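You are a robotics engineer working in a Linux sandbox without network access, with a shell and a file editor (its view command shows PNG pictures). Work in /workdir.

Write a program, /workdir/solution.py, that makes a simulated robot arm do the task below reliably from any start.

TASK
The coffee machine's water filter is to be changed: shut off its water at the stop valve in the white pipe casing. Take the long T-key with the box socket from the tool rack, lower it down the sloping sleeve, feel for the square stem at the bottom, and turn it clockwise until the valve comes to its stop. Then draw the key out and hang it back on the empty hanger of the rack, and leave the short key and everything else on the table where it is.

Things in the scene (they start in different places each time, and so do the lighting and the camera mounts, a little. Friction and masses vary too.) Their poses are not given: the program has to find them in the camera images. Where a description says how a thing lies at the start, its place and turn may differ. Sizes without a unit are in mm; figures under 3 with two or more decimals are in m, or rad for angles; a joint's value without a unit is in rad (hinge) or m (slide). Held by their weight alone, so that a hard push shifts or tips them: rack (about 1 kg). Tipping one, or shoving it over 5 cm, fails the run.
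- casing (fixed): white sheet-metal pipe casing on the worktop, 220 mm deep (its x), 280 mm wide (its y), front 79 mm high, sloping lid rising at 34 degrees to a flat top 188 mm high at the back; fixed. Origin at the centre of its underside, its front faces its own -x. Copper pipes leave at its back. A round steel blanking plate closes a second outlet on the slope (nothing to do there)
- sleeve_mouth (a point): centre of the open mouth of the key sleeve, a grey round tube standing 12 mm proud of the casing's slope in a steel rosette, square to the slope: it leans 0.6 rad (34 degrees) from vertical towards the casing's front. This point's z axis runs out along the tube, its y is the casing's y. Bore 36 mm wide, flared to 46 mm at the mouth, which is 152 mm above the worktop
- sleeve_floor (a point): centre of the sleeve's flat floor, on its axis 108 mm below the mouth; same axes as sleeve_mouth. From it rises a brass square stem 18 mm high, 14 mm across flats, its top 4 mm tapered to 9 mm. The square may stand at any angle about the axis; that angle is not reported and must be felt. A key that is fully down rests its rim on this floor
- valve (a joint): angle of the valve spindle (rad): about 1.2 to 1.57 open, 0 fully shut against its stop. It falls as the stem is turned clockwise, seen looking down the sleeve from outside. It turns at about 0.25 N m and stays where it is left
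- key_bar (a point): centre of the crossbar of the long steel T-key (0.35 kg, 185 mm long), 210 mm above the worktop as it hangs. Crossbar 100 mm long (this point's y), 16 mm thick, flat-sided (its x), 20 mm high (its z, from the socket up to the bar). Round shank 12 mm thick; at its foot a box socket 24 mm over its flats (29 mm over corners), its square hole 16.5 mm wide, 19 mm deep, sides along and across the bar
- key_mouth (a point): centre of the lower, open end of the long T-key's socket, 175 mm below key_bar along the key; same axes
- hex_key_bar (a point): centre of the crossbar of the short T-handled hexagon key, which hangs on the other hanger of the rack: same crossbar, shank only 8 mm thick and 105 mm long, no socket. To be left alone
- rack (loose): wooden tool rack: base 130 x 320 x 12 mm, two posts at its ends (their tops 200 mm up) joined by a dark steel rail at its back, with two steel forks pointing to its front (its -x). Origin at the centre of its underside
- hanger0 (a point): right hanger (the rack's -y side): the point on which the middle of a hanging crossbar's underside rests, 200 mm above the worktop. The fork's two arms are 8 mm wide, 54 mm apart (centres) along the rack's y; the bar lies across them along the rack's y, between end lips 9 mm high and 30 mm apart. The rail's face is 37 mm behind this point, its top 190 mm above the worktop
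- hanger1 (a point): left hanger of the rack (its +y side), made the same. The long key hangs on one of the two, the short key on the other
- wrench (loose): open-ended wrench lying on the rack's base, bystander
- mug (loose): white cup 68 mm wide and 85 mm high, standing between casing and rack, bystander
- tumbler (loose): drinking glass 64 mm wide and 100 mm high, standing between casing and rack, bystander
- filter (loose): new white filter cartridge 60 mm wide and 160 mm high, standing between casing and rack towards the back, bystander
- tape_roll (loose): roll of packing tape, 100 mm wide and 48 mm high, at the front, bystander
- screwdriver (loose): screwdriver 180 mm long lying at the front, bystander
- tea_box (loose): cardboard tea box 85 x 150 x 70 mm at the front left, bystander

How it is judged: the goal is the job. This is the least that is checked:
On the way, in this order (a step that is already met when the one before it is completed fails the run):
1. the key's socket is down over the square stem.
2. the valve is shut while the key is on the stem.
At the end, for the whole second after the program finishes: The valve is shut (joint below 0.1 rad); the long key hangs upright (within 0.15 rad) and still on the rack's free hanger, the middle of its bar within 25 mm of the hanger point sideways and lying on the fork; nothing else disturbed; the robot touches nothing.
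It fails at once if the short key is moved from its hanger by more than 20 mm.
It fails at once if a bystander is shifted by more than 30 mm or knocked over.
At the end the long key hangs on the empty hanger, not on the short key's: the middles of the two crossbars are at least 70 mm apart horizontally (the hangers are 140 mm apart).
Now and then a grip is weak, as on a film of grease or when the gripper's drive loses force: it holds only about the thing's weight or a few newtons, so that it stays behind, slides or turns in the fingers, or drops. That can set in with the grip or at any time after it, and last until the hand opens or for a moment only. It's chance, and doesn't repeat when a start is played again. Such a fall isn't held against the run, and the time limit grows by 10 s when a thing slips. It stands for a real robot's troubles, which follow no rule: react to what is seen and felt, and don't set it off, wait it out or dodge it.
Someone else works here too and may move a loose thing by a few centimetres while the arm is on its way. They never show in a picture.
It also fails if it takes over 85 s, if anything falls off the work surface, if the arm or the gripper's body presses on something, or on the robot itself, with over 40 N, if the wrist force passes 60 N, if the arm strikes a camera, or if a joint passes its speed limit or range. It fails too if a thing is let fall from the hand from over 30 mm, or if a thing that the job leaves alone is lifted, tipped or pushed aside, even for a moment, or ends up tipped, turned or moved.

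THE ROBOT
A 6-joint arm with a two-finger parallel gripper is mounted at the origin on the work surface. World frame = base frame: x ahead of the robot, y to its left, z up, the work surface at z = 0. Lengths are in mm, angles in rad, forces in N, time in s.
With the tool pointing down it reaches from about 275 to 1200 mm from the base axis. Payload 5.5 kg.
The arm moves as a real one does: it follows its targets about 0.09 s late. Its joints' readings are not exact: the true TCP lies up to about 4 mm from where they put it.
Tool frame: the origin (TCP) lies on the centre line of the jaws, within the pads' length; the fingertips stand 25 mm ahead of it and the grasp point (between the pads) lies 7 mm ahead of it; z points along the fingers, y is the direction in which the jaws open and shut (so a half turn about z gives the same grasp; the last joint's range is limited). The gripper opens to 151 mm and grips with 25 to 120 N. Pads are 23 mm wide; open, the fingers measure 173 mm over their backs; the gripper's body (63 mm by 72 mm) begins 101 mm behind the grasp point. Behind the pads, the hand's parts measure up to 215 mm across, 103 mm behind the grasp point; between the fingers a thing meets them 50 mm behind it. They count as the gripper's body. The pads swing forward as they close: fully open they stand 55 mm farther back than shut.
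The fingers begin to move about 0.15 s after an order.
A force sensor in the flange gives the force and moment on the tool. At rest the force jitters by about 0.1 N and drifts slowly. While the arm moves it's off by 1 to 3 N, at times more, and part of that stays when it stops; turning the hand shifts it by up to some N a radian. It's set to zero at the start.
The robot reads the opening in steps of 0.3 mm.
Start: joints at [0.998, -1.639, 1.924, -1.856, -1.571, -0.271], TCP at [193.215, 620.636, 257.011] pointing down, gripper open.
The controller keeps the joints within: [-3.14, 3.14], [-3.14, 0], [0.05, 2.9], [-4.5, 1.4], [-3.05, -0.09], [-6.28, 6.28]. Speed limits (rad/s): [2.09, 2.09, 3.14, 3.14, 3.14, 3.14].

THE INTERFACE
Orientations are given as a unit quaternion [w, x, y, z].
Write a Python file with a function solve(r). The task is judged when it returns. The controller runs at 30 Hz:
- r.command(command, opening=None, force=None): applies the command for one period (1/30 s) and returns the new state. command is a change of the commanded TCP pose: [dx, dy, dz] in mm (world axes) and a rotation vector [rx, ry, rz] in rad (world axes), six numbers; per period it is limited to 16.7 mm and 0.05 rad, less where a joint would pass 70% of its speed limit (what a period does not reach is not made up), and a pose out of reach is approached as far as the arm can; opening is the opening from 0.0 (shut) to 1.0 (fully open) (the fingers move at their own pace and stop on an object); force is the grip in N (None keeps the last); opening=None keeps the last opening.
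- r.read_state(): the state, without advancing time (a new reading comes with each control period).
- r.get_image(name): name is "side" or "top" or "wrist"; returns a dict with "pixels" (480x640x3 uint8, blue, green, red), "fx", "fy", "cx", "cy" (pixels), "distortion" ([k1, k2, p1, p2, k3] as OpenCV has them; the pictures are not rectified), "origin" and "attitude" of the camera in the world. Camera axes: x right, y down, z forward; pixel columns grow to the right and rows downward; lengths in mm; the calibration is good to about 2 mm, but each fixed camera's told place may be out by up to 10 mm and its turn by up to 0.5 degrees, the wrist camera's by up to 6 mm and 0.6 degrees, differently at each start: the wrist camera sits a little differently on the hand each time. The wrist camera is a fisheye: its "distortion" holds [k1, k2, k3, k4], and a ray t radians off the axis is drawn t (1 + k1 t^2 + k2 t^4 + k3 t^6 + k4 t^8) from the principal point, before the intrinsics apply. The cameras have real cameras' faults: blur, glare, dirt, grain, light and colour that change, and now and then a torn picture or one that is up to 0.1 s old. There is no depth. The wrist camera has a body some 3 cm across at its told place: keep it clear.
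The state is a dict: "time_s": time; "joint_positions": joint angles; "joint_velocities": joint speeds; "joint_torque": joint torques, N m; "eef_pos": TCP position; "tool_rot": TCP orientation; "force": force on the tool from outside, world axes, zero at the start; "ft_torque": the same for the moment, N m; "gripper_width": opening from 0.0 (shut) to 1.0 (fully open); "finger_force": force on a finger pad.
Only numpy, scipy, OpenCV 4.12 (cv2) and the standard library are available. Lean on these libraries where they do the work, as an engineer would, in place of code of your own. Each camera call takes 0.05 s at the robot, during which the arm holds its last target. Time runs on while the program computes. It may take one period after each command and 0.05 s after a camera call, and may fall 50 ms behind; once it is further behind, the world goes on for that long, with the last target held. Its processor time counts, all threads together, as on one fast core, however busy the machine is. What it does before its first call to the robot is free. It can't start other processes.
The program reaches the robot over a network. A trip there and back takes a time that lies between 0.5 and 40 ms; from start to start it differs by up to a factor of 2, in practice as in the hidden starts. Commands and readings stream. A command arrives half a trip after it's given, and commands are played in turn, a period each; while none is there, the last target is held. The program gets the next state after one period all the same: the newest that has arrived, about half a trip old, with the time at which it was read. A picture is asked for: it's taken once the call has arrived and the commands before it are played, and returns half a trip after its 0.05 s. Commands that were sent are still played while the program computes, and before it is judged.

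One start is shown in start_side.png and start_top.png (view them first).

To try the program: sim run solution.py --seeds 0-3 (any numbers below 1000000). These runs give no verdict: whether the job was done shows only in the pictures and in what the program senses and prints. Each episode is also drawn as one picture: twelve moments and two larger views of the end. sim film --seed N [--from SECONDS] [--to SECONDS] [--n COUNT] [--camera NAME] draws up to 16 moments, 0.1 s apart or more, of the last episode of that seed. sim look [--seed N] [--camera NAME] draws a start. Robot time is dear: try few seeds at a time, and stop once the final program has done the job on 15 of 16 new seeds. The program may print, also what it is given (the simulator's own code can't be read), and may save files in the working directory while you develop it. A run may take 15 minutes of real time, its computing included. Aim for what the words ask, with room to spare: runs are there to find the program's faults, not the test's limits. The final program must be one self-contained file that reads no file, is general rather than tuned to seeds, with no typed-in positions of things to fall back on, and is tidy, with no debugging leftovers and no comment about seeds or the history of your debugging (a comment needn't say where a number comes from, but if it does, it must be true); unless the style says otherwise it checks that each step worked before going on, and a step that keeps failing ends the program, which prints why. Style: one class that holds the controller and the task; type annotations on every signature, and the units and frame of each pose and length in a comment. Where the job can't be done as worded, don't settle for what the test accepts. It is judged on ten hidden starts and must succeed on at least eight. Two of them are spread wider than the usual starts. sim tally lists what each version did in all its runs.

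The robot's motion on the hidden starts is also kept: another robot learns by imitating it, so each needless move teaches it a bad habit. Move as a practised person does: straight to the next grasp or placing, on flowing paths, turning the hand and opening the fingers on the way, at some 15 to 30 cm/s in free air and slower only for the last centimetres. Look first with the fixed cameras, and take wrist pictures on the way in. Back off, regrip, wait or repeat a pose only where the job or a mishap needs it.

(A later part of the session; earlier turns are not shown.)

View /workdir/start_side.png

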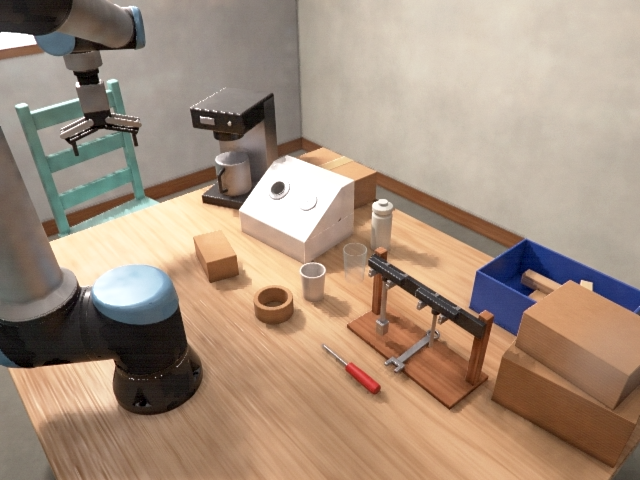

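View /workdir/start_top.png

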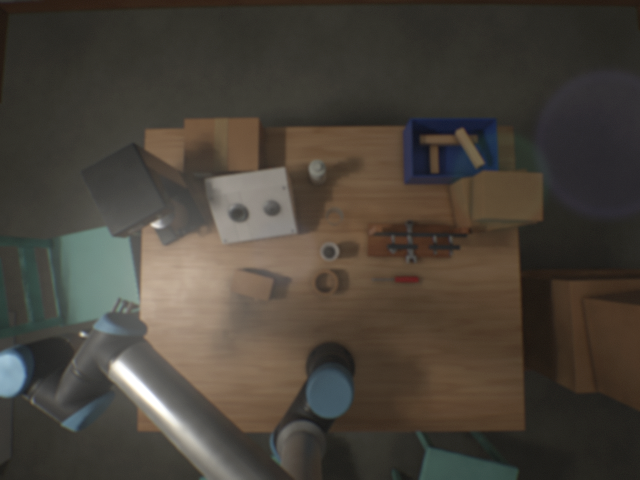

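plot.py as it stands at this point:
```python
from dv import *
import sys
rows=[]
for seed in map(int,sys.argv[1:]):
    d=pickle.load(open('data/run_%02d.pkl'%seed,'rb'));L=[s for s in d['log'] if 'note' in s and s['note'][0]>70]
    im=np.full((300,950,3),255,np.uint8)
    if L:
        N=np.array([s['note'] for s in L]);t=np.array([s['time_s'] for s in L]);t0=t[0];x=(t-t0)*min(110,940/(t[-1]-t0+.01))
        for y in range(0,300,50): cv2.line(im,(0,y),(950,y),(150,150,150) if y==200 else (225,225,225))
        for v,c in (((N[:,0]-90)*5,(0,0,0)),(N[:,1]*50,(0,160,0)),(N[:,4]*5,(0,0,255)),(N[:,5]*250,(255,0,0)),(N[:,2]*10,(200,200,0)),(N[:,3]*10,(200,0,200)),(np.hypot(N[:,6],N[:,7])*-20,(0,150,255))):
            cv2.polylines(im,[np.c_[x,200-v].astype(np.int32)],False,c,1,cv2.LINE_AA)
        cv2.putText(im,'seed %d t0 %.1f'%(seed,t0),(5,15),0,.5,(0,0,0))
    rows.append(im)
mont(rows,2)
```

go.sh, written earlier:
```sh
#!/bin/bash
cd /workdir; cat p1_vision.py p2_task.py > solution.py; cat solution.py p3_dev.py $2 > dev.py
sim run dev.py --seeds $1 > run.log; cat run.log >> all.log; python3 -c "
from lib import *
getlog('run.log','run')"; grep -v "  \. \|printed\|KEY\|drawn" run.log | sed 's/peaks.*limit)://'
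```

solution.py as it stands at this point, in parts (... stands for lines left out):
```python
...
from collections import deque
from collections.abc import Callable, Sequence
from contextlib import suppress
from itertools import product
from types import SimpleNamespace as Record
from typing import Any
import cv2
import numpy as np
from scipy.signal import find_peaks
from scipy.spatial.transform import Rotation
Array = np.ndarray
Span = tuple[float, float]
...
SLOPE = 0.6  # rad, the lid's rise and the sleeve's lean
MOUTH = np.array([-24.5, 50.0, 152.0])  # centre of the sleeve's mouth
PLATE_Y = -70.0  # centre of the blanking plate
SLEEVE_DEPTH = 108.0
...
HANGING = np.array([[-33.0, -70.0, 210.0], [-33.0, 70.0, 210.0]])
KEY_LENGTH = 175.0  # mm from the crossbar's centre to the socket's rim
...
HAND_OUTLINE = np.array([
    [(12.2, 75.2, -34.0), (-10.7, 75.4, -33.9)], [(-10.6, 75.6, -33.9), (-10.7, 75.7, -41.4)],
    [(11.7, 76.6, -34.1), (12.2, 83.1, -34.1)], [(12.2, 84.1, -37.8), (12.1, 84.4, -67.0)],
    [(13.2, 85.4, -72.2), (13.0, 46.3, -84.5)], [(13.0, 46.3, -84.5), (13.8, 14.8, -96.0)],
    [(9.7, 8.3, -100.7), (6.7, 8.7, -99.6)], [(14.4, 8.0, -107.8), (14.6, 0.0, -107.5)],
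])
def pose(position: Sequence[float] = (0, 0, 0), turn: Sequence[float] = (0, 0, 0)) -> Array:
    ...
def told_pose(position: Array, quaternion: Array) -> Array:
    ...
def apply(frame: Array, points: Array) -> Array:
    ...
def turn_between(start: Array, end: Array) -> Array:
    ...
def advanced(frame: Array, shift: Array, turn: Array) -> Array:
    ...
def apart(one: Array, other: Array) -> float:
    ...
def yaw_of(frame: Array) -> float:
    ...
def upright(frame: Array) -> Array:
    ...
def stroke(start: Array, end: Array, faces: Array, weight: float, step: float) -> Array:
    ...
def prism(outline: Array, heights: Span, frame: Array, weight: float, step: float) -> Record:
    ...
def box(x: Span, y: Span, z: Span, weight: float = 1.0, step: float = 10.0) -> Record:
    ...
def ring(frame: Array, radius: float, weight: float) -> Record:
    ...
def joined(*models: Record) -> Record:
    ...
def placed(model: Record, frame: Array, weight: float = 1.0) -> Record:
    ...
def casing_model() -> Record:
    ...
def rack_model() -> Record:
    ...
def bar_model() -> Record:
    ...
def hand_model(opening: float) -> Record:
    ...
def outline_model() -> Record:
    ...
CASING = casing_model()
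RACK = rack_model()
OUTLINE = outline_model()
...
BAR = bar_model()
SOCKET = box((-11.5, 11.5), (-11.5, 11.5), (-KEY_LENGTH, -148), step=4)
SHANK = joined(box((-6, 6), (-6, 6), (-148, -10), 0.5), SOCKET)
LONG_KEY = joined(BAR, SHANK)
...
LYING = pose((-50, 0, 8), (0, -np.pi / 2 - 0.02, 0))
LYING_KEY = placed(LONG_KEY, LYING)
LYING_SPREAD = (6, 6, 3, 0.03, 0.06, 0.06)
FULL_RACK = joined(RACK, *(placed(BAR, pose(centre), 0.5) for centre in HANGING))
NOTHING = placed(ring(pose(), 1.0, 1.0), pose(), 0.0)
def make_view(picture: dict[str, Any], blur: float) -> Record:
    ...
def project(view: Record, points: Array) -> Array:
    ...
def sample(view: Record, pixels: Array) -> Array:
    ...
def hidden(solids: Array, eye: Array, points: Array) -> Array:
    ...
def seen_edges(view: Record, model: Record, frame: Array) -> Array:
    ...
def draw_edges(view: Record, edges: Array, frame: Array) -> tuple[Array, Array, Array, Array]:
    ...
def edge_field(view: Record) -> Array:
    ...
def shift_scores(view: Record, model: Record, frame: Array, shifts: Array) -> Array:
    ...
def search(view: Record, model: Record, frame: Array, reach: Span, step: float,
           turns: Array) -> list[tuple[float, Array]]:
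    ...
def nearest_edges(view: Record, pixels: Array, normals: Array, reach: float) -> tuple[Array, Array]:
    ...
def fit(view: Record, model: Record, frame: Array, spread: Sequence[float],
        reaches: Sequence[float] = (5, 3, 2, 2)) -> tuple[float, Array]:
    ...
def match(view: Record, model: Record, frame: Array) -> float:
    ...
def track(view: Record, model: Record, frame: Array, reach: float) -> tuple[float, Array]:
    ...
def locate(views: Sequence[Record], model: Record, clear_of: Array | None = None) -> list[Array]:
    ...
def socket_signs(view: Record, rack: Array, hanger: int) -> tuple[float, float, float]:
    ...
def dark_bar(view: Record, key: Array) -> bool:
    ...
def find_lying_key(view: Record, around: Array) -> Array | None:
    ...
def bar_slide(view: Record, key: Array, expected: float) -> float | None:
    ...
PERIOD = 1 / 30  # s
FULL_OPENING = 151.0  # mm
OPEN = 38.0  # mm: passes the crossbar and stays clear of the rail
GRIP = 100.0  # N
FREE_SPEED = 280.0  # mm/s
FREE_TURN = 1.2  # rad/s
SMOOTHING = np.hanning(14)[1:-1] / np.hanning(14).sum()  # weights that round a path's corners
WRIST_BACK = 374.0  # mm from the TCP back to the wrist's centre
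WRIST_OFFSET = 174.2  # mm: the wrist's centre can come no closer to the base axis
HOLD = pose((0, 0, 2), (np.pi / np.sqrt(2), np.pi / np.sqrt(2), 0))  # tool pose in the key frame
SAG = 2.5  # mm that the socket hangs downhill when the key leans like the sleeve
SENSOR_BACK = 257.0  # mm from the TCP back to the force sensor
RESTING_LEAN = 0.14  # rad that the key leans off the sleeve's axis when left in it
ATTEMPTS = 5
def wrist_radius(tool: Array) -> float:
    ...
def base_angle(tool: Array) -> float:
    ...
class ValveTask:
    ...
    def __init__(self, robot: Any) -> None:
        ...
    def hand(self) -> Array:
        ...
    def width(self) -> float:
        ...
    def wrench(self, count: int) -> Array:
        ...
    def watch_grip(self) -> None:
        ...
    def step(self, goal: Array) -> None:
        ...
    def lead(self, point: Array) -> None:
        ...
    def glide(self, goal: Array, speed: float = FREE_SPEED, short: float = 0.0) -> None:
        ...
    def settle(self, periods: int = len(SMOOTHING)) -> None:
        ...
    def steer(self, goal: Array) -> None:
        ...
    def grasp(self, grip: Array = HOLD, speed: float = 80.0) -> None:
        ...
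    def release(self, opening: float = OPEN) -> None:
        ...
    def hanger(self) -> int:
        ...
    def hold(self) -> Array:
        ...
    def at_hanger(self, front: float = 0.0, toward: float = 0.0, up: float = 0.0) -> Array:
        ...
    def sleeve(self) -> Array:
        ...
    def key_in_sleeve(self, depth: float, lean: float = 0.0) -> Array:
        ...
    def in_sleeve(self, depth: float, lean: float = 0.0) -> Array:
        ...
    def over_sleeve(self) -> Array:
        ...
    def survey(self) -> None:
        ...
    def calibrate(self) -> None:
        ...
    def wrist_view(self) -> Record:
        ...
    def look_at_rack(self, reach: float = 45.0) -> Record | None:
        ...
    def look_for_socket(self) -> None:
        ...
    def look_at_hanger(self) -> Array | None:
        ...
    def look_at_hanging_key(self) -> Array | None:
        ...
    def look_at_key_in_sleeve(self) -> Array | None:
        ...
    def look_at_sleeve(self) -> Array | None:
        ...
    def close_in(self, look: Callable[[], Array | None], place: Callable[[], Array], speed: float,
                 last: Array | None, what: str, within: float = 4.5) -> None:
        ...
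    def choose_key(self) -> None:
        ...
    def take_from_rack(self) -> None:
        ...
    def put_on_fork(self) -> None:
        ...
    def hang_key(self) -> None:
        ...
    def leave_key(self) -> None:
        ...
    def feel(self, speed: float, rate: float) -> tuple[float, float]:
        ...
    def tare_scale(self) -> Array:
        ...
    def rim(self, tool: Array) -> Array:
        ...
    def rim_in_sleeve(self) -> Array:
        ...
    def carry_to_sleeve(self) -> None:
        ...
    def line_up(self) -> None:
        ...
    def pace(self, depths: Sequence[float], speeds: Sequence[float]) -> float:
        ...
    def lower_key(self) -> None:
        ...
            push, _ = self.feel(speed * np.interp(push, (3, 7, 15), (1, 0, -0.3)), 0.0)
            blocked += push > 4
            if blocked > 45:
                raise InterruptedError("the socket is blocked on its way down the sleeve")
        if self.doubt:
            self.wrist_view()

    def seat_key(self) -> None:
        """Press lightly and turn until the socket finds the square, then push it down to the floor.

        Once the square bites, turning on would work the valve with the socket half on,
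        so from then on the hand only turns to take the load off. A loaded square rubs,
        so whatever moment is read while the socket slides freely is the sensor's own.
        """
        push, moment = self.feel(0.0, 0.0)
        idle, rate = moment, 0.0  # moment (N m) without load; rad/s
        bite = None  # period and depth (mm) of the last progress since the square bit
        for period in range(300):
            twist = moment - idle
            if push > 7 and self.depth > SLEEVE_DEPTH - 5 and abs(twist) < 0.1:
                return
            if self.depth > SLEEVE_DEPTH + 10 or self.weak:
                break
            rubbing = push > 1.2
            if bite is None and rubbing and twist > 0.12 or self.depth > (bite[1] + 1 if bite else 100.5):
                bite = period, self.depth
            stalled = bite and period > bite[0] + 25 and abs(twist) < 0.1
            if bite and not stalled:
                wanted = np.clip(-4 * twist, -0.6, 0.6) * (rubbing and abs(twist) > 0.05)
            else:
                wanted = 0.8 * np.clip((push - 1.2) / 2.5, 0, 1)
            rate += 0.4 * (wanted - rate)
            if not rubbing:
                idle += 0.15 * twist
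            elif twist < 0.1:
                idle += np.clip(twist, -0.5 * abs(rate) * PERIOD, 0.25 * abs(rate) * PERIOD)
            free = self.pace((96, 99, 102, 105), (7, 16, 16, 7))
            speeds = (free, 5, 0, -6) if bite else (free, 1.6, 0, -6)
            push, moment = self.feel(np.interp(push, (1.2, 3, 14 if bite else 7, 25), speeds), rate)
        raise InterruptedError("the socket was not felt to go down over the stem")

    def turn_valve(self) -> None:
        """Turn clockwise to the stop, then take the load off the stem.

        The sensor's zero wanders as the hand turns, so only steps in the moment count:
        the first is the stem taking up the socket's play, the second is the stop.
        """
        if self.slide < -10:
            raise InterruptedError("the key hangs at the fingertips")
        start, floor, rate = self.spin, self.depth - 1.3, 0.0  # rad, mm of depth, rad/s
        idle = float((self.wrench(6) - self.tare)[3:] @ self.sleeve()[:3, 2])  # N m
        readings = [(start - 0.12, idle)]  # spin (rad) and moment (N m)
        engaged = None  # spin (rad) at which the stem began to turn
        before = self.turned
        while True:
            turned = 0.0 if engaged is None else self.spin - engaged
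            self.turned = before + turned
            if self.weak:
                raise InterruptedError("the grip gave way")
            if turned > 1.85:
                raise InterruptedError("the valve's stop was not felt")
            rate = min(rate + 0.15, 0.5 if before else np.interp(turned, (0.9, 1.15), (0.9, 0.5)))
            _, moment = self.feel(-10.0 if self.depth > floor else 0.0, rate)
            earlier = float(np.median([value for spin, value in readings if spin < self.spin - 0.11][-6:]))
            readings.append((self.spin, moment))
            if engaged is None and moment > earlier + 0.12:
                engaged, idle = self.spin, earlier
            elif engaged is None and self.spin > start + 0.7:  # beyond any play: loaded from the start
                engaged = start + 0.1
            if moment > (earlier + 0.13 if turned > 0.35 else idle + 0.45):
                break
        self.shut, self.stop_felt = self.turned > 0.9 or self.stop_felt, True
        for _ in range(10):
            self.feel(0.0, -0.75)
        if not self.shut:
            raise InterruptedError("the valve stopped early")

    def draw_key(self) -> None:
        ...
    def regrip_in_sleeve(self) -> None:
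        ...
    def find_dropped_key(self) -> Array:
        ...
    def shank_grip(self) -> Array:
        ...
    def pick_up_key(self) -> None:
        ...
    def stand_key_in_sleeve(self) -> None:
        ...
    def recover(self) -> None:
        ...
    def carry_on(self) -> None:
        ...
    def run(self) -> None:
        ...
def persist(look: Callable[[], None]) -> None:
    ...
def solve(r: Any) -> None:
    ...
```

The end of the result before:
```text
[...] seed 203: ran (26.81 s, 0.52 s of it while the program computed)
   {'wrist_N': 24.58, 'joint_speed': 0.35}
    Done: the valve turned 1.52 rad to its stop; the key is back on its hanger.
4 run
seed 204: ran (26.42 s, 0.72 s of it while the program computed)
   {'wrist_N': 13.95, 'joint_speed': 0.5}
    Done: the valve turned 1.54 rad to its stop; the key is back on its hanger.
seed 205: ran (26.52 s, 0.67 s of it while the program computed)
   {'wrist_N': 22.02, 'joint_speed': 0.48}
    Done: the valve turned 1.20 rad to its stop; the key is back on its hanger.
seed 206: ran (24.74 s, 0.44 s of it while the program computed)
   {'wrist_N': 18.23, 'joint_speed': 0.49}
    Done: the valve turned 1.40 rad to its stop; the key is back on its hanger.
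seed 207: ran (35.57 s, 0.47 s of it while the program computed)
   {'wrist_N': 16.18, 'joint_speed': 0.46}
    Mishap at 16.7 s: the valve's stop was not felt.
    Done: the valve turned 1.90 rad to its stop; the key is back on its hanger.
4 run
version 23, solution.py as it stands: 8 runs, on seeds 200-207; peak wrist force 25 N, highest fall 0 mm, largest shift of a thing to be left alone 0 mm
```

```bash
cd /workdir && cp $(ls -t pics/film_*_207.png | head -1) pics/b.png; ./go.sh 207; python3 plot.py 207; python3 - <<'E'
import pickle,numpy as np
np.set_printoptions(suppress=True,precision=2,linewidth=200)
d=pickle.load(open('data/run_207.pkl','rb'))
for l in d['log'][::2]:
    if 'note' in l and 11<l['time_s']<18: print(round(l['time_s'],2),np.array(l['note'][:6]),round(l['gripper_width']*151,1),round(l['finger_force']))
E
```

View /workdir/pics/a.png

```text
seed 207: ran (27.55 s, 0.51 s of it while the program computed)
   {'wrist_N': 19.5, 'joint_speed': 0.46}
    2.36 chosen 1.25
    4.54 grasp 12.06 101.74
    9.31 lined up -10.1 [0. 0. 2.]
    9.31 mouth slide 0.0 relief 0.0
    15.51 seated 112.3 0.96 [-0.58 -0.73] 
    18.27 shut 2.62 [-1.16 -0.82]
    25.32 put -0.17
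    26.15 left [ 2.85 -1.52] drift [-0.26 -0.08  0.43]
    Done: the valve turned 1.30 rad to its stop; the key is back on its hanger.
1 run
11.04 [79.94  0.    0.    0.   -0.1  -0.  ] 12.1 101
11.11 [83.38  0.    0.    0.   -0.57  0.  ] 12.1 101
11.18 [85.71  0.    0.    0.   -0.76 -0.  ] 12.1 101
11.24 [87.27  0.    0.    0.   -0.94  0.  ] 12.1 101
11.31 [88.32  0.    0.    0.   -0.34  0.  ] 12.1 101
11.38 [89.03  0.    0.    0.   -0.28 -0.01] 12.1 101
11.44 [89.26  0.    0.    0.    0.   -0.  ] 12.1 101
11.51 [89.73  0.    0.    0.    0.3  -0.02] 12.1 101
11.57 [90.19  0.    0.    0.    0.48 -0.  ] 12.1 101
11.64 [90.66  0.    0.    0.    0.62 -0.01] 12.1 101
11.71 [91.13  0.    0.    0.    0.39 -0.02] 12.1 101
11.78 [91.59  0.    0.    0.    0.42 -0.01] 12.1 101
11.84 [92.06  0.    0.    0.    0.06 -0.01] 12.1 101
11.91 [92.53  0.    0.    0.    0.12 -0.01] 12.1 101
11.97 [92.99  0.    0.    0.   -0.03 -0.  ] 12.1 101
12.04 [93.46  0.    0.    0.   -0.04 -0.01] 12.1 101
12.11 [93.93  0.    0.    0.   -0.23 -0.  ] 12.1 101
12.18 [94.39  0.    0.    0.    0.07 -0.  ] 12.1 101
12.24 [94.86  0.    0.    0.    0.02 -0.  ] 12.1 101
12.31 [95.33  0.    0.    0.   -0.05 -0.01] 12.1 101
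12.38 [95.79  0.    0.    0.   -0.16 -0.01] 12.1 101
12.44 [96.26  0.    0.    0.    0.22 -0.02] 12.1 101
12.51 [96.81  0.    0.    0.    0.47 -0.  ] 12.1 101
12.57 [97.47  0.   -0.   -0.01  0.84 -0.  ] 12.1 101
12.64 [98.27  0.   -0.01 -0.05  1.67 -0.01] 12.1 102
12.71 [98.67  0.01 -0.04 -0.12  5.92  0.  ] 12.1 103
12.78 [98.66  0.05 -0.1  -0.16 12.89  0.01] 12.1 104
12.84 [98.51  0.1  -0.2  -0.17 14.71  0.03] 12.1 104
12.91 [98.34  0.15 -0.3  -0.18 13.32  0.06] 12.1 103
12.97 [98.21  0.2  -0.35 -0.2  12.23  0.06] 12.1 103
13.04 [98.1   0.25 -0.38 -0.21 12.51  0.05] 12.1 104
13.11 [97.96  0.31 -0.46 -0.23 14.46  0.06] 12.1 104
13.18 [97.8   0.36 -0.56 -0.23 13.95  0.05] 12.1 104
13.24 [97.65  0.41 -0.61 -0.24 12.93  0.06] 12.1 103
13.31 [97.52  0.47 -0.62 -0.24 11.72  0.06] 12.1 103
13.38 [97.42  0.52 -0.62 -0.24 10.09  0.04] 12.1 103
13.44 [97.37  0.57 -0.62 -0.24  8.46  0.05] 12.1 103
13.51 [97.34  0.63 -0.62 -0.24  7.64  0.04] 12.1 103
13.57 [97.33  0.68 -0.62 -0.25  6.52  0.05] 12.1 102
13.64 [97.35  0.73 -0.62 -0.27  5.66  0.06] 12.1 102
13.71 [97.39  0.79 -0.62 -0.3   5.36  0.05] 12.1 102
13.78 [97.44  0.84 -0.62 -0.34  3.66  0.06] 12.1 102
13.84 [97.54  0.89 -0.61 -0.39  3.01  0.06] 12.1 102
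13.91 [97.8   0.93 -0.6  -0.45  1.45  0.07] 12.1 102
13.97 [98.6   0.95 -0.59 -0.49  0.95  0.07] 12.1 102
14.04 [99.63  0.96 -0.59 -0.49  0.6   0.06] 12.1 101
14.11 [100.69   0.96  -0.59  -0.51   0.09   0.07] 12.1 101
14.18 [101.76   0.96  -0.59  -0.53  -0.43   0.07] 12.1 101
14.24 [102.8    0.96  -0.58  -0.56   0.34   0.06] 12.1 101
14.31 [103.66   0.96  -0.58  -0.59   0.02   0.07] 12.1 101
14.38 [104.36   0.96  -0.57  -0.64  -0.31   0.09] 12.1 101
14.44 [104.92   0.96  -0.57  -0.68  -0.1    0.07] 12.1 101
14.51 [105.4    0.96  -0.56  -0.71  -0.26   0.08] 12.1 101
14.57 [105.86   0.96  -0.56  -0.72   0.14   0.06] 12.1 101
14.64 [106.33   0.96  -0.56  -0.72   0.4    0.08] 12.1 101
14.71 [106.8    0.96  -0.56  -0.72   0.17   0.09] 12.1 101
14.78 [107.26   0.96  -0.56  -0.72   0.23   0.09] 12.1 101
14.84 [107.73   0.96  -0.56  -0.72   0.16   0.09] 12.1 101
14.91 [108.2    0.96  -0.56  -0.72   0.32   0.08] 12.1 101
14.97 [108.66   0.96  -0.56  -0.72   0.29   0.08] 12.1 101
15.04 [109.13   0.96  -0.56  -0.72   0.68   0.08] 12.1 101
15.11 [109.6    0.96  -0.56  -0.72   0.34   0.08] 12.1 101
15.18 [110.06   0.96  -0.56  -0.72   0.23   0.08] 12.1 101
15.24 [110.53   0.96  -0.56  -0.72   0.29   0.09] 12.1 101
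15.31 [111.     0.96  -0.56  -0.72   0.16   0.08] 12.1 101
15.38 [111.46   0.96  -0.56  -0.72  -0.04   0.08] 12.1 101
15.44 [111.93   0.96  -0.56  -0.73   0.6    0.07] 12.1 103
15.51 [112.3    0.96  -0.58  -0.73  10.46   0.08] 12.1 104
15.57 [111.63   0.97  -0.74  -0.71  19.26   0.08] 12.1 105
15.64 [110.97   1.01  -1.07  -0.61  22.67   0.08] 12.1 104
15.71 [110.97   1.06  -1.29  -0.53  11.89   0.12] 12.1 102
15.78 [110.97   1.12  -1.31  -0.53   2.96   0.11] 12.1 102
15.84 [110.97   1.18  -1.31  -0.53   1.06   0.11] 12.1 102
15.91 [110.97   1.24  -1.31  -0.53   1.7    0.1 ] 12.1 102
15.97 [110.97   1.3   -1.31  -0.53   2.16   0.11] 12.1 102
16.04 [110.97   1.36  -1.31  -0.53   0.56   0.13] 12.1 101
16.11 [110.97   1.42  -1.31  -0.57   0.74   0.13] 12.1 101
16.18 [110.97   1.48  -1.27  -0.66  -0.06   0.14] 12.1 101
16.24 [110.97   1.54  -1.21  -0.76  -0.39   0.33] 12.1 101
16.31 [110.97   1.6   -1.18  -0.81   0.04   0.44] 12.1 101
16.38 [110.97   1.66  -1.17  -0.83   0.44   0.45] 12.1 102
16.44 [110.97   1.72  -1.17  -0.83   0.41   0.47] 12.1 102
16.51 [110.97   1.78  -1.17  -0.83   0.56   0.48] 12.1 102
16.57 [110.97   1.84  -1.17  -0.83   0.59   0.47] 12.1 102
16.64 [110.97   1.9   -1.17  -0.83   0.98   0.48] 12.1 102
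16.71 [110.97   1.96  -1.17  -0.83   0.4    0.49] 12.1 102
16.77 [110.97   2.02  -1.17  -0.83   0.49   0.49] 12.1 102
16.84 [110.97   2.08  -1.17  -0.83   0.76   0.49] 12.1 102
16.91 [110.97   2.14  -1.17  -0.83   0.73   0.5 ] 12.1 102
16.98 [110.97   2.2   -1.17  -0.83   1.03   0.51] 12.1 102
17.04 [110.97   2.26  -1.17  -0.83   1.15   0.49] 12.1 102
17.11 [110.97   2.32  -1.17  -0.83   0.52   0.5 ] 12.1 102
17.18 [110.97   2.38  -1.17  -0.83   0.82   0.5 ] 12.1 102
17.24 [110.97   2.44  -1.17  -0.83   0.17   0.51] 12.1 102
17.31 [110.97   2.5   -1.17  -0.83   0.8    0.51] 12.1 102
17.38 [110.97   2.56  -1.17  -0.83   0.43   0.52] 12.1 102
17.44 [110.97   2.6   -1.17  -0.83   0.79   0.51] 12.1 102
17.51 [110.97   2.64  -1.17  -0.83   0.33   0.51] 12.1 102
17.57 [110.97   2.68  -1.17  -0.83   0.6    0.5 ] 12.1 102
17.64 [110.97   2.72  -1.16  -0.82   0.71   0.5 ] 12.1 102
17.71 [110.97   2.75  -1.16  -0.82   0.75   0.48] 12.1 102
17.77 [110.97   2.78  -1.16  -0.82   0.74   0.49] 12.1 102
17.84 [110.97   2.82  -1.16  -0.82   0.66   0.48] 12.1 102
17.91 [110.97   2.85  -1.16  -0.82   0.88   0.61] 12.1 102
17.98 [110.97   2.84  -1.16  -0.82   0.82   0.75] 12.1 102
```

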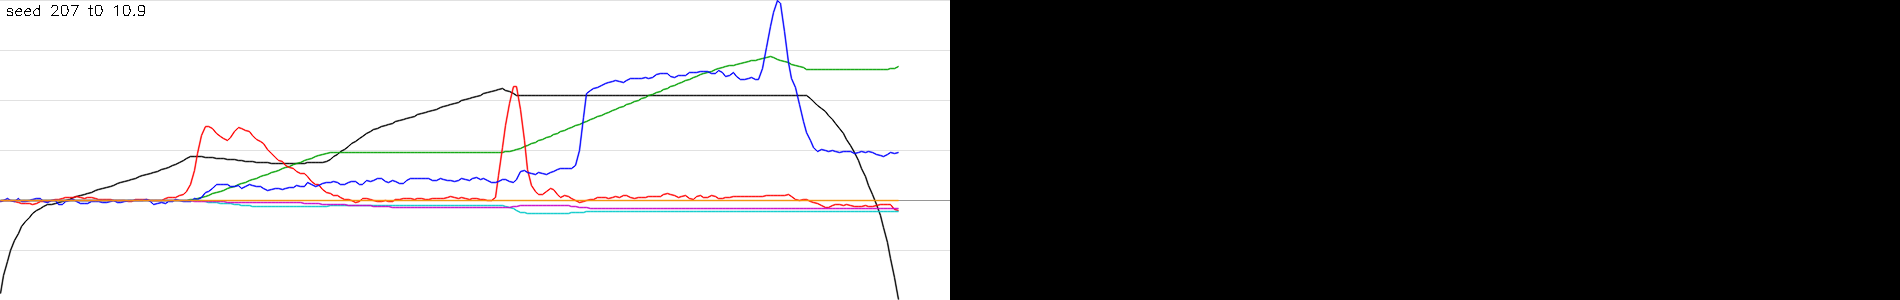

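```bash
cd /workdir && python3 - <<'E'
s=open('p2_task.py').read()
a=s.index('    def seat_key'); b=s.index('    def turn_valve')
s=s[:a]+'''    def seat_key(self) -> None:
        """Press lightly and turn until the socket finds the square, then push it down to the floor.

        Once the square bites, turning on would work the valve with the socket half on, so from
        then on the hand only turns to take the load off. A contact counts as the floor if it lies
        well below the stem's top, or if the socket turns through its play there without sinking.
        """
        push, moment = self.feel(0.0, 0.0)
        idle, rate = moment, 0.0  # moment (N m) without load; rad/s
        bite = None  # period and depth (mm) of the last progress since the square bit
        touched, past_stem = False, SLEEVE_DEPTH - 3  # depth (mm) below which only the floor can be met
        for period in range(300):
            twist = moment - idle
            stuck = bite is not None and period > bite[0] + 25
            if push > 3 and not touched and self.depth < past_stem:
                touched, past_stem = True, self.depth + 11
            if push > 7 and self.depth > SLEEVE_DEPTH - 5:
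                if (self.depth > past_stem and abs(twist) < 0.1) or (stuck and twist > 0.12):
                    return
            if self.depth > SLEEVE_DEPTH + 12 or self.weak:
                break
            if (bite is None and twist > 0.12) or self.depth > (bite[1] + 1 if bite else 100.5):
                bite = period, self.depth
            if bite is None or (stuck and abs(twist) < 0.1):
                wanted = 0.8 * np.clip((push - 1.2) / 2.5, 0, 1)
            else:
                wanted = np.clip(-4 * twist, -0.6, 0.6) * (abs(twist) > 0.05)
            rate += 0.4 * (wanted - rate)
            if push < 1.2 and twist < 0.05:  # follow the sensor's wandering zero
                idle += 0.15 * twist
            elif twist < 0.1:
                idle += np.clip(twist, -0.5 * abs(rate) * PERIOD, 0.25 * abs(rate) * PERIOD)
            free = self.pace((96, 99, 102, 105), (7, 16, 16, 7))
            speeds = (free, 5, 0, -6) if bite else (free, 1.6, 0, -6)
            push, moment = self.feel(np.interp(push, (1.2, 3, 14 if bite else 7, 25), speeds), rate)
        raise InterruptedError("the socket was not felt to go down over the stem")

'''+s[b:]
assert s.count("self.spin > start + 0.7:")==1
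s=s.replace("self.spin > start + 0.7:","self.spin > start + 0.8:")
open('p2_task.py','w').write(s)
E
cat > inj_deep.py <<'E'
def INJECT(T):
    done=[]
    def hook(o,f):
        if getattr(T,'phase','')=='lower_key' and not done and T.depth>40:
            done.append(1); print('INJECT depth error',DD); T.casing=pose(DD*T.sleeve()[:3,2])@T.casing; T.depth+=DD
        return o,f
    return hook
E
(cat inj_deep.py; echo "DD=5.") > inj_d1.py; (cat inj_deep.py; echo "DD=-5.5") > inj_d2.py
./go.sh 207 inj_d1.py; ./go.sh 23 inj_d2.py; ./go.sh 105,13; python3 plot.py 207 23 105 13
```

View /workdir/pics/a.png

```text
seed 207: ran (27.63 s, 0.49 s of it while the program computed)
   {'wrist_N': 13.53, 'joint_speed': 0.52}
    2.34 chosen 1.25
    4.49 grasp 12.06 101.68
    9.29 lined up -9.94 [0. 0. 2.]
    9.29 mouth slide 0.0 relief 0.0
    INJECT depth error 5.0
    15.72 seated 117.14 -0.2 [-0.18 -0.92] 
    18.02 shut 1.03 [-0.28 -1.57]
    25.40 put -0.83
    26.23 left [-0.45  0.59] drift [-0.25 -0.09  0.43]
    Done: the valve turned 1.32 rad to its stop; the key is back on its hanger.
1 run
seed 23: ran (26.62 s, 0.47 s of it while the program computed)
   {'wrist_N': 25.47, 'joint_speed': 0.48}
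    2.17 chosen 1.25
    4.26 grasp 11.78 102.66
    9.03 lined up -9.76 [0. 0. 2.]
    9.03 mouth slide 0.0 relief 0.0
    INJECT depth error -5.5
    15.03 seated 103.02 -0.07 [-0.51  0.36] 
    17.62 shut 1.3 [ 0.3 -0.3]
    24.38 put -0.81
    25.22 left [-0.17  1.09] drift [-0.24 -0.1   0.44]
    Done: the valve turned 1.47 rad to its stop; the key is back on its hanger.
1 run
seed 105: ran (25.33 s, 0.47 s of it while the program computed)
   {'wrist_N': 20.24, 'joint_speed': 0.43}
    2.79 chosen 1.25
    4.95 grasp 11.78 102.57
    9.12 lined up -9.42 [0. 0. 2.]
    9.12 mouth slide 0.0 relief 0.0
    14.43 seated 109.18 0.71 [-1.3 -0.9] 
    17.02 shut 2.23 [-3.42 -2.55]
    23.10 put 2.17
    23.93 left [-0.03  0.17] drift [-0.26 -0.03  0.43]
    Done: the valve turned 1.29 rad to its stop; the key is back on its hanger.
seed 13: ran (27.82 s, 0.5 s of it while the program computed)
   {'wrist_N': 21.51, 'joint_speed': 0.42}
    4.12 chosen -1.62
    6.28 grasp 11.78 102.61
    10.85 lined up -9.98 [0. 0. 2.]
    10.85 mouth slide 0.0 relief 0.0
    16.28 seated 110.02 0.02 [ 0.56 -0.93] 
    18.82 shut 1.36 [ 1.61 -2.79]
    25.59 put -0.18
    26.43 left [-0.13  0.01] drift [-0.21  0.16  0.43]
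    Done: the valve turned 1.44 rad to its stop; the key is back on its hanger.
2 run
```

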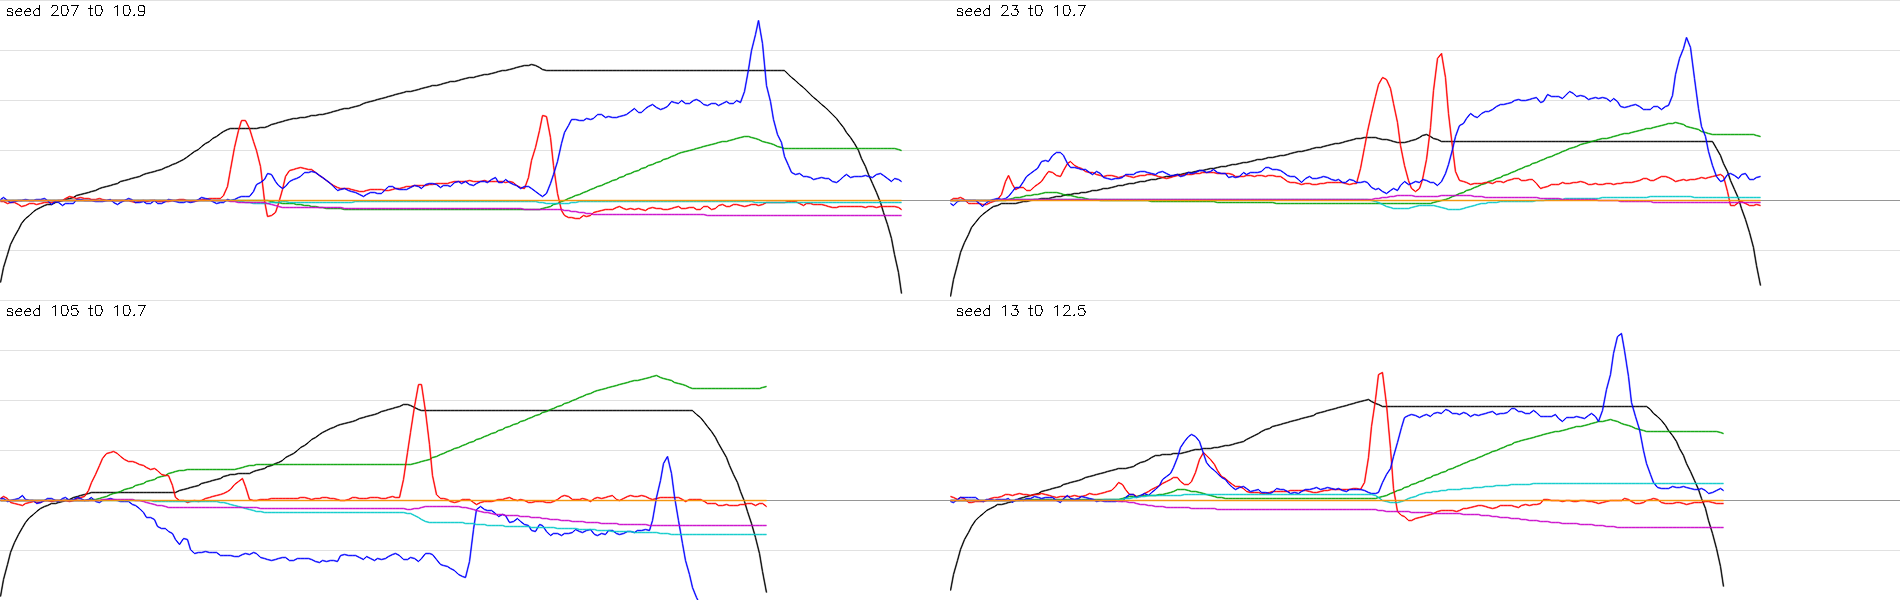

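```bash
cd /workdir && cat p1_vision.py p2_task.py > solution.py; mv final.log final_prev.log; for s in 300-303 304-307; do sim run solution.py --seeds $s | tee -a final.log | grep -v "printed\|drawn" | sed 's/peaks.*limit)://'; done; sim tally | tail -1
```

```text
seed 300: ran (29.28 s, 0.58 s of it while the program computed)
   {'wrist_N': 21.52, 'joint_speed': 0.43}
    Done: the valve turned 1.24 rad to its stop; the key is back on its hanger.
seed 301: ran (27.92 s, 0.56 s of it while the program computed)
   {'wrist_N': 26.39, 'joint_speed': 0.42}
    Done: the valve turned 1.29 rad to its stop; the key is back on its hanger.
seed 302: ran (29.98 s, 0.46 s of it while the program computed)
   {'wrist_N': 19.45, 'joint_speed': 0.49}
    Mishap at 8.0 s: the key slid as it was lifted.
    Done: the valve turned 1.39 rad to its stop; the key is back on its hanger.
seed 303: ran (29.02 s, 0.59 s of it while the program computed)
   {'wrist_N': 20.8, 'joint_speed': 0.45}
    Done: the valve turned 1.35 rad to its stop; the key is back on its hanger.
4 run
seed 304: ran (27.65 s, 0.49 s of it while the program computed)
   {'wrist_N': 18.86, 'joint_speed': 0.44}
    Done: the valve turned 1.55 rad to its stop; the key is back on its hanger.
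seed 305: ran (28.61 s, 0.57 s of it while the program computed)
   {'wrist_N': 20.92, 'joint_speed': 0.45}
    Done: the valve turned 1.29 rad to its stop; the key is back on its hanger.
seed 306: ran (26.8 s, 0.51 s of it while the program computed)
   {'wrist_N': 24.38, 'joint_speed': 0.38}
    Done: the valve turned 1.49 rad to its stop; the key is back on its hanger.
seed 307: ran (27.4 s, 0.53 s of it while the program computed)
   {'wrist_N': 14.25, 'joint_speed': 0.43}
    Done: the valve turned 1.42 rad to its stop; the key is back on its hanger.
4 run
version 27, solution.py as it stands: 8 runs, on seeds 300-307; peak wrist force 26 N, highest fall 0 mm, largest shift of a thing to be left alone 0 mm
```

```bash
cd /workdir && for s in 308-311 312-315; do sim run solution.py --seeds $s | tee -a final.log | grep -v "printed\|drawn" | sed 's/peaks.*limit)://'; done; sim tally | tail -1
python3 - <<'E'
import cv2,re,numpy as np
P=re.findall(r'seed (\d+) drawn, picture: (\S+)',open('/workdir/final.log').read())
T=[]
for s,p in P:
    im=cv2.imread(p); side=cv2.resize(im[450:675,900:1200][30:180,70:300],(345,225)); w=cv2.resize(im[675+130:675+290,240:360],(169,225))
    t=np.hstack([side,w]); t=(255*(t/255.)**.7).astype(np.uint8); cv2.putText(t,s,(5,20),0,.7,(0,255,255),2); T.append(t)
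cv2.imwrite('/workdir/pics/a.png',np.vstack([np.hstack(T[i:i+4]) for i in range(0,16,4)]))
E
cp $(grep -o '/workdir/pics/film_[0-9]*_302.png' final.log) pics/b.png
```

View /workdir/pics/a.png

View /workdir/pics/b.png

```text
seed 308: ran (30.41 s, 0.48 s of it while the program computed)
   {'wrist_N': 32.55, 'joint_speed': 0.49}
    Mishap at 7.5 s: the key slid as it was lifted.
    Done: the valve turned 1.50 rad to its stop; the key is back on its hanger.
seed 309: ran (26.07 s, 0.49 s of it while the program computed)
   {'wrist_N': 15.29, 'joint_speed': 0.51}
    Done: the valve turned 1.40 rad to its stop; the key is back on its hanger.
seed 310: ran (25.47 s, 0.47 s of it while the program computed)
   {'wrist_N': 16.87, 'joint_speed': 0.44}
    Done: the valve turned 1.50 rad to its stop; the key is back on its hanger.
seed 311: ran (26.22 s, 0.47 s of it while the program computed)
   {'wrist_N': 18.24, 'joint_speed': 0.47}
    Done: the valve turned 1.45 rad to its stop; the key is back on its hanger.
4 run
seed 312: ran (26.1 s, 0.52 s of it while the program computed)
   {'wrist_N': 24.49, 'joint_speed': 0.49}
    Done: the valve turned 1.25 rad to its stop; the key is back on its hanger.
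seed 313: ran (30.68 s, 0.53 s of it while the program computed)
   {'wrist_N': 18.57, 'joint_speed': 0.41}
    Mishap at 6.5 s: the key slid as it was lifted.
    Done: the valve turned 1.39 rad to its stop; the key is back on its hanger.
seed 314: ran (32.8 s, 0.51 s of it while the program computed)
   {'wrist_N': 18.52, 'joint_speed': 0.5}
    Mishap at 8.4 s: the key slid as it was lifted.
    Done: the valve turned 1.47 rad to its stop; the key is back on its hanger.
seed 315: ran (25.25 s, 0.49 s of it while the program computed)
   {'wrist_N': 19.03, 'joint_speed': 0.46}
    Done: the valve turned 1.25 rad to its stop; the key is back on its hanger.
4 run
version 27, solution.py as it stands: 16 runs, on seeds 300-315; peak wrist force 32 N, highest fall 0 mm, largest shift of a thing to be left alone 0 mm
```

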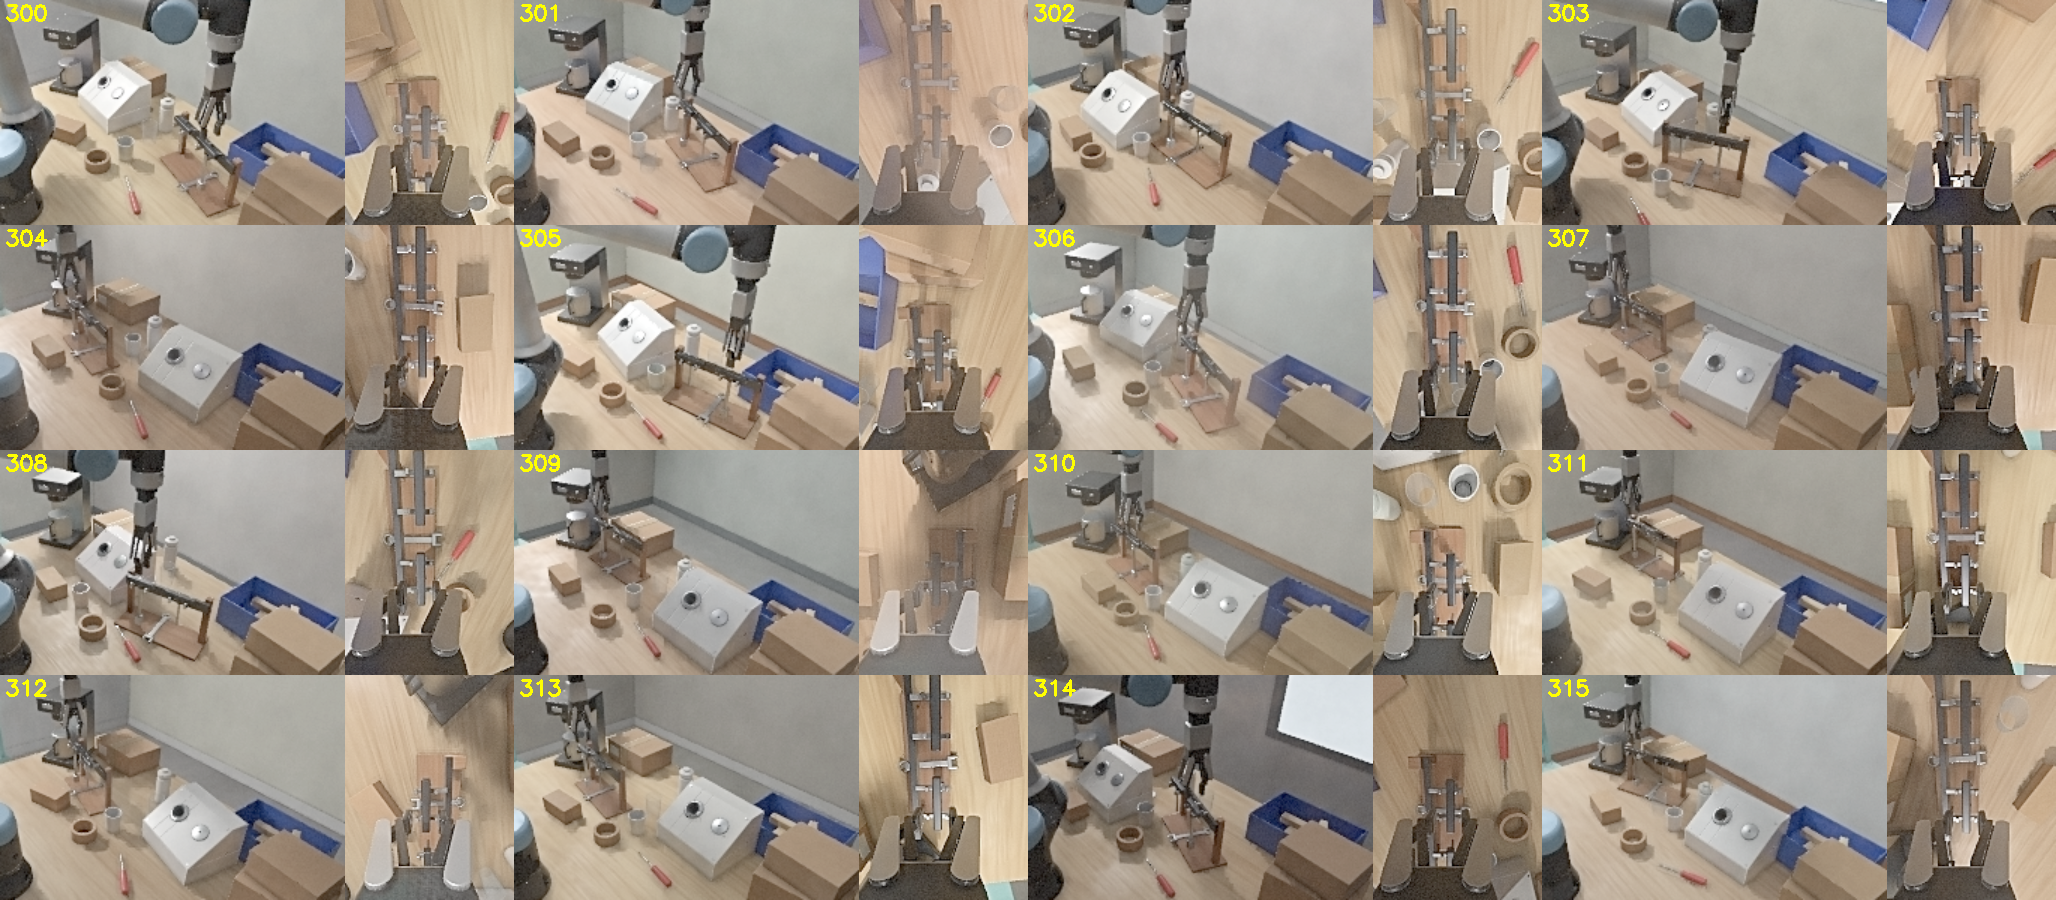

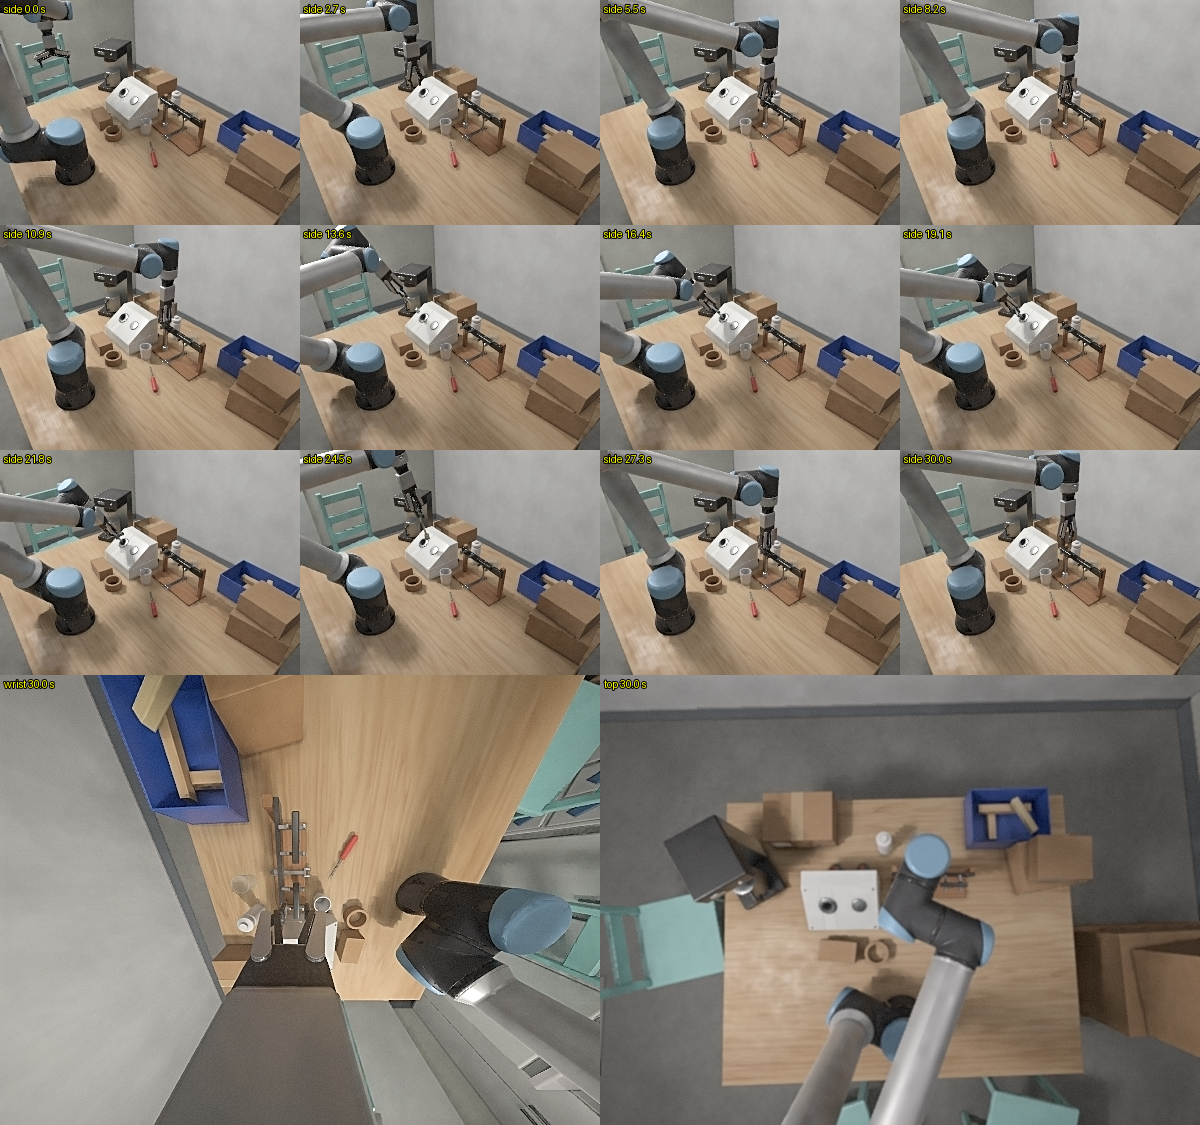

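```bash
cd /workdir && sim film --seed 302 --from 5.6 --to 11.2 --n 15 --camera wrist; sim film --seed 313 --from 4.2 --to 9.8 --n 15 --camera wrist; ls -t pics | head -2; python3 -c "
import cv2,glob,os
for f in sorted(glob.glob('pics/*'),key=os.path.getmtime)[-2:]: print(f,cv2.imread(f).shape)"
```

```text
picture: /workdir/pics/part_0_302.png
picture: /workdir/pics/part_1_313.png
part_1_313.png
part_0_302.png
pics/part_0_302.png (900, 1200, 3)
pics/part_1_313.png (900, 1200, 3)
```

View /workdir/pics/part_0_302.png

```bash
cd /workdir && cat > inj_none.py <<'E'
_bs=bar_slide
def bar_slide(v,k,e):
    o=_bs(v,k,e); print('slide seen',o); return o
E
./go.sh 302,313 inj_none.py
```

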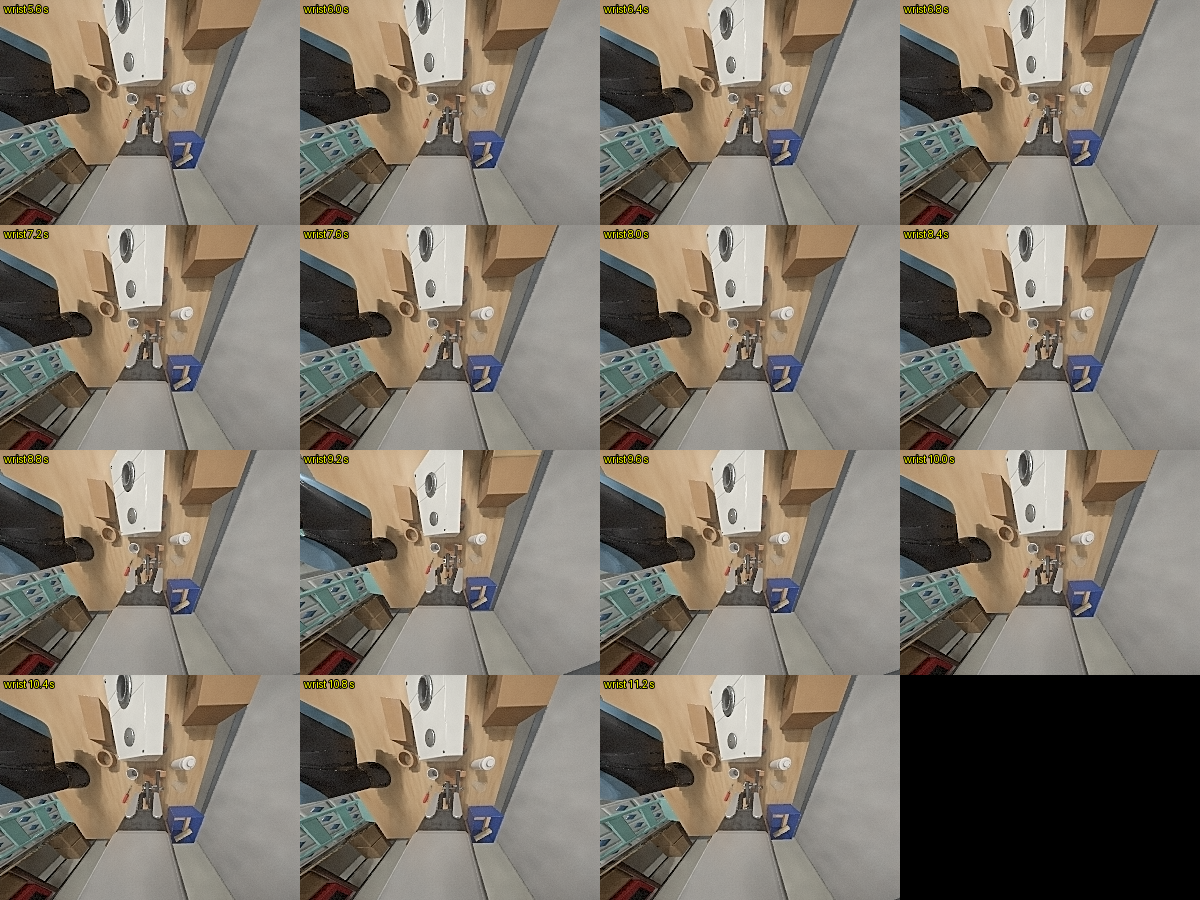

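```text
seed 302: ran (25.87 s, 0.45 s of it while the program computed)
   {'wrist_N': 18.72, 'joint_speed': 0.5}
    3.56 chosen 1.25
    5.70 grasp 11.78 102.44
    slide seen -1.0
    slide seen -1.0
    slide seen -1.0
    slide seen -1.0
    9.68 lined up -9.95 [0. 0. 2.]
    9.68 mouth slide 0.0 relief 0.0
    14.84 seated 111.02 0.39 [0.17 0.7 ] 
    17.71 shut 2.06 [0.42 0.82]
    slide seen -1.0
    slide seen -1.0
    slide seen -1.0
    slide seen -1.0
    23.66 put 2.17
    24.49 left [-0.58  0.56] drift [-0.22  0.1   0.22]
    Done: the valve turned 1.40 rad to its stop; the key is back on its hanger.
seed 313: ran (26.7 s, 0.47 s of it while the program computed)
   {'wrist_N': 19.52, 'joint_speed': 0.41}
    2.15 chosen 1.25
    4.76 grasp 11.78 102.09
    slide seen -0.5
    slide seen -1.0
    slide seen -0.5
    slide seen -1.0
    9.37 lined up -9.6 [0. 0. 2.]
    9.37 mouth slide 0.0 relief 0.0
    14.77 seated 112.08 0.42 [-0.38  0.5 ] 
    17.70 shut 2.15 [ 0.45 -1.34]
    slide seen -1.0
    slide seen -1.0
    slide seen -0.5
    slide seen -0.5
    24.48 put 1.85
    25.31 left [ 0.07 -0.59] drift [-0.24 -0.08  0.32]
    Done: the valve turned 1.40 rad to its stop; the key is back on its hanger.
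2 run
```

```bash
cd /workdir && sim tally | grep "as it stands"; python3 -m pyflakes solution.py; awk 'length>120' solution.py; grep -n -i "seed\|debug\|open(\|inject" solution.py; grep -n "print(" solution.py
```

```text
version 27, solution.py as it stands: 16 runs, on seeds 300-315; peak wrist force 32 N, highest fall 0 mm, largest shift of a thing to be left alone 0 mm
1129:                print(f"Done: the valve turned {self.turned:.2f} rad to its stop; the key is back on its hanger.")
1132:                print(f"Mishap at {self.state['time_s']:.1f} s: {mishap}.")
1149:        print(f"Stopped: {error}.")
```

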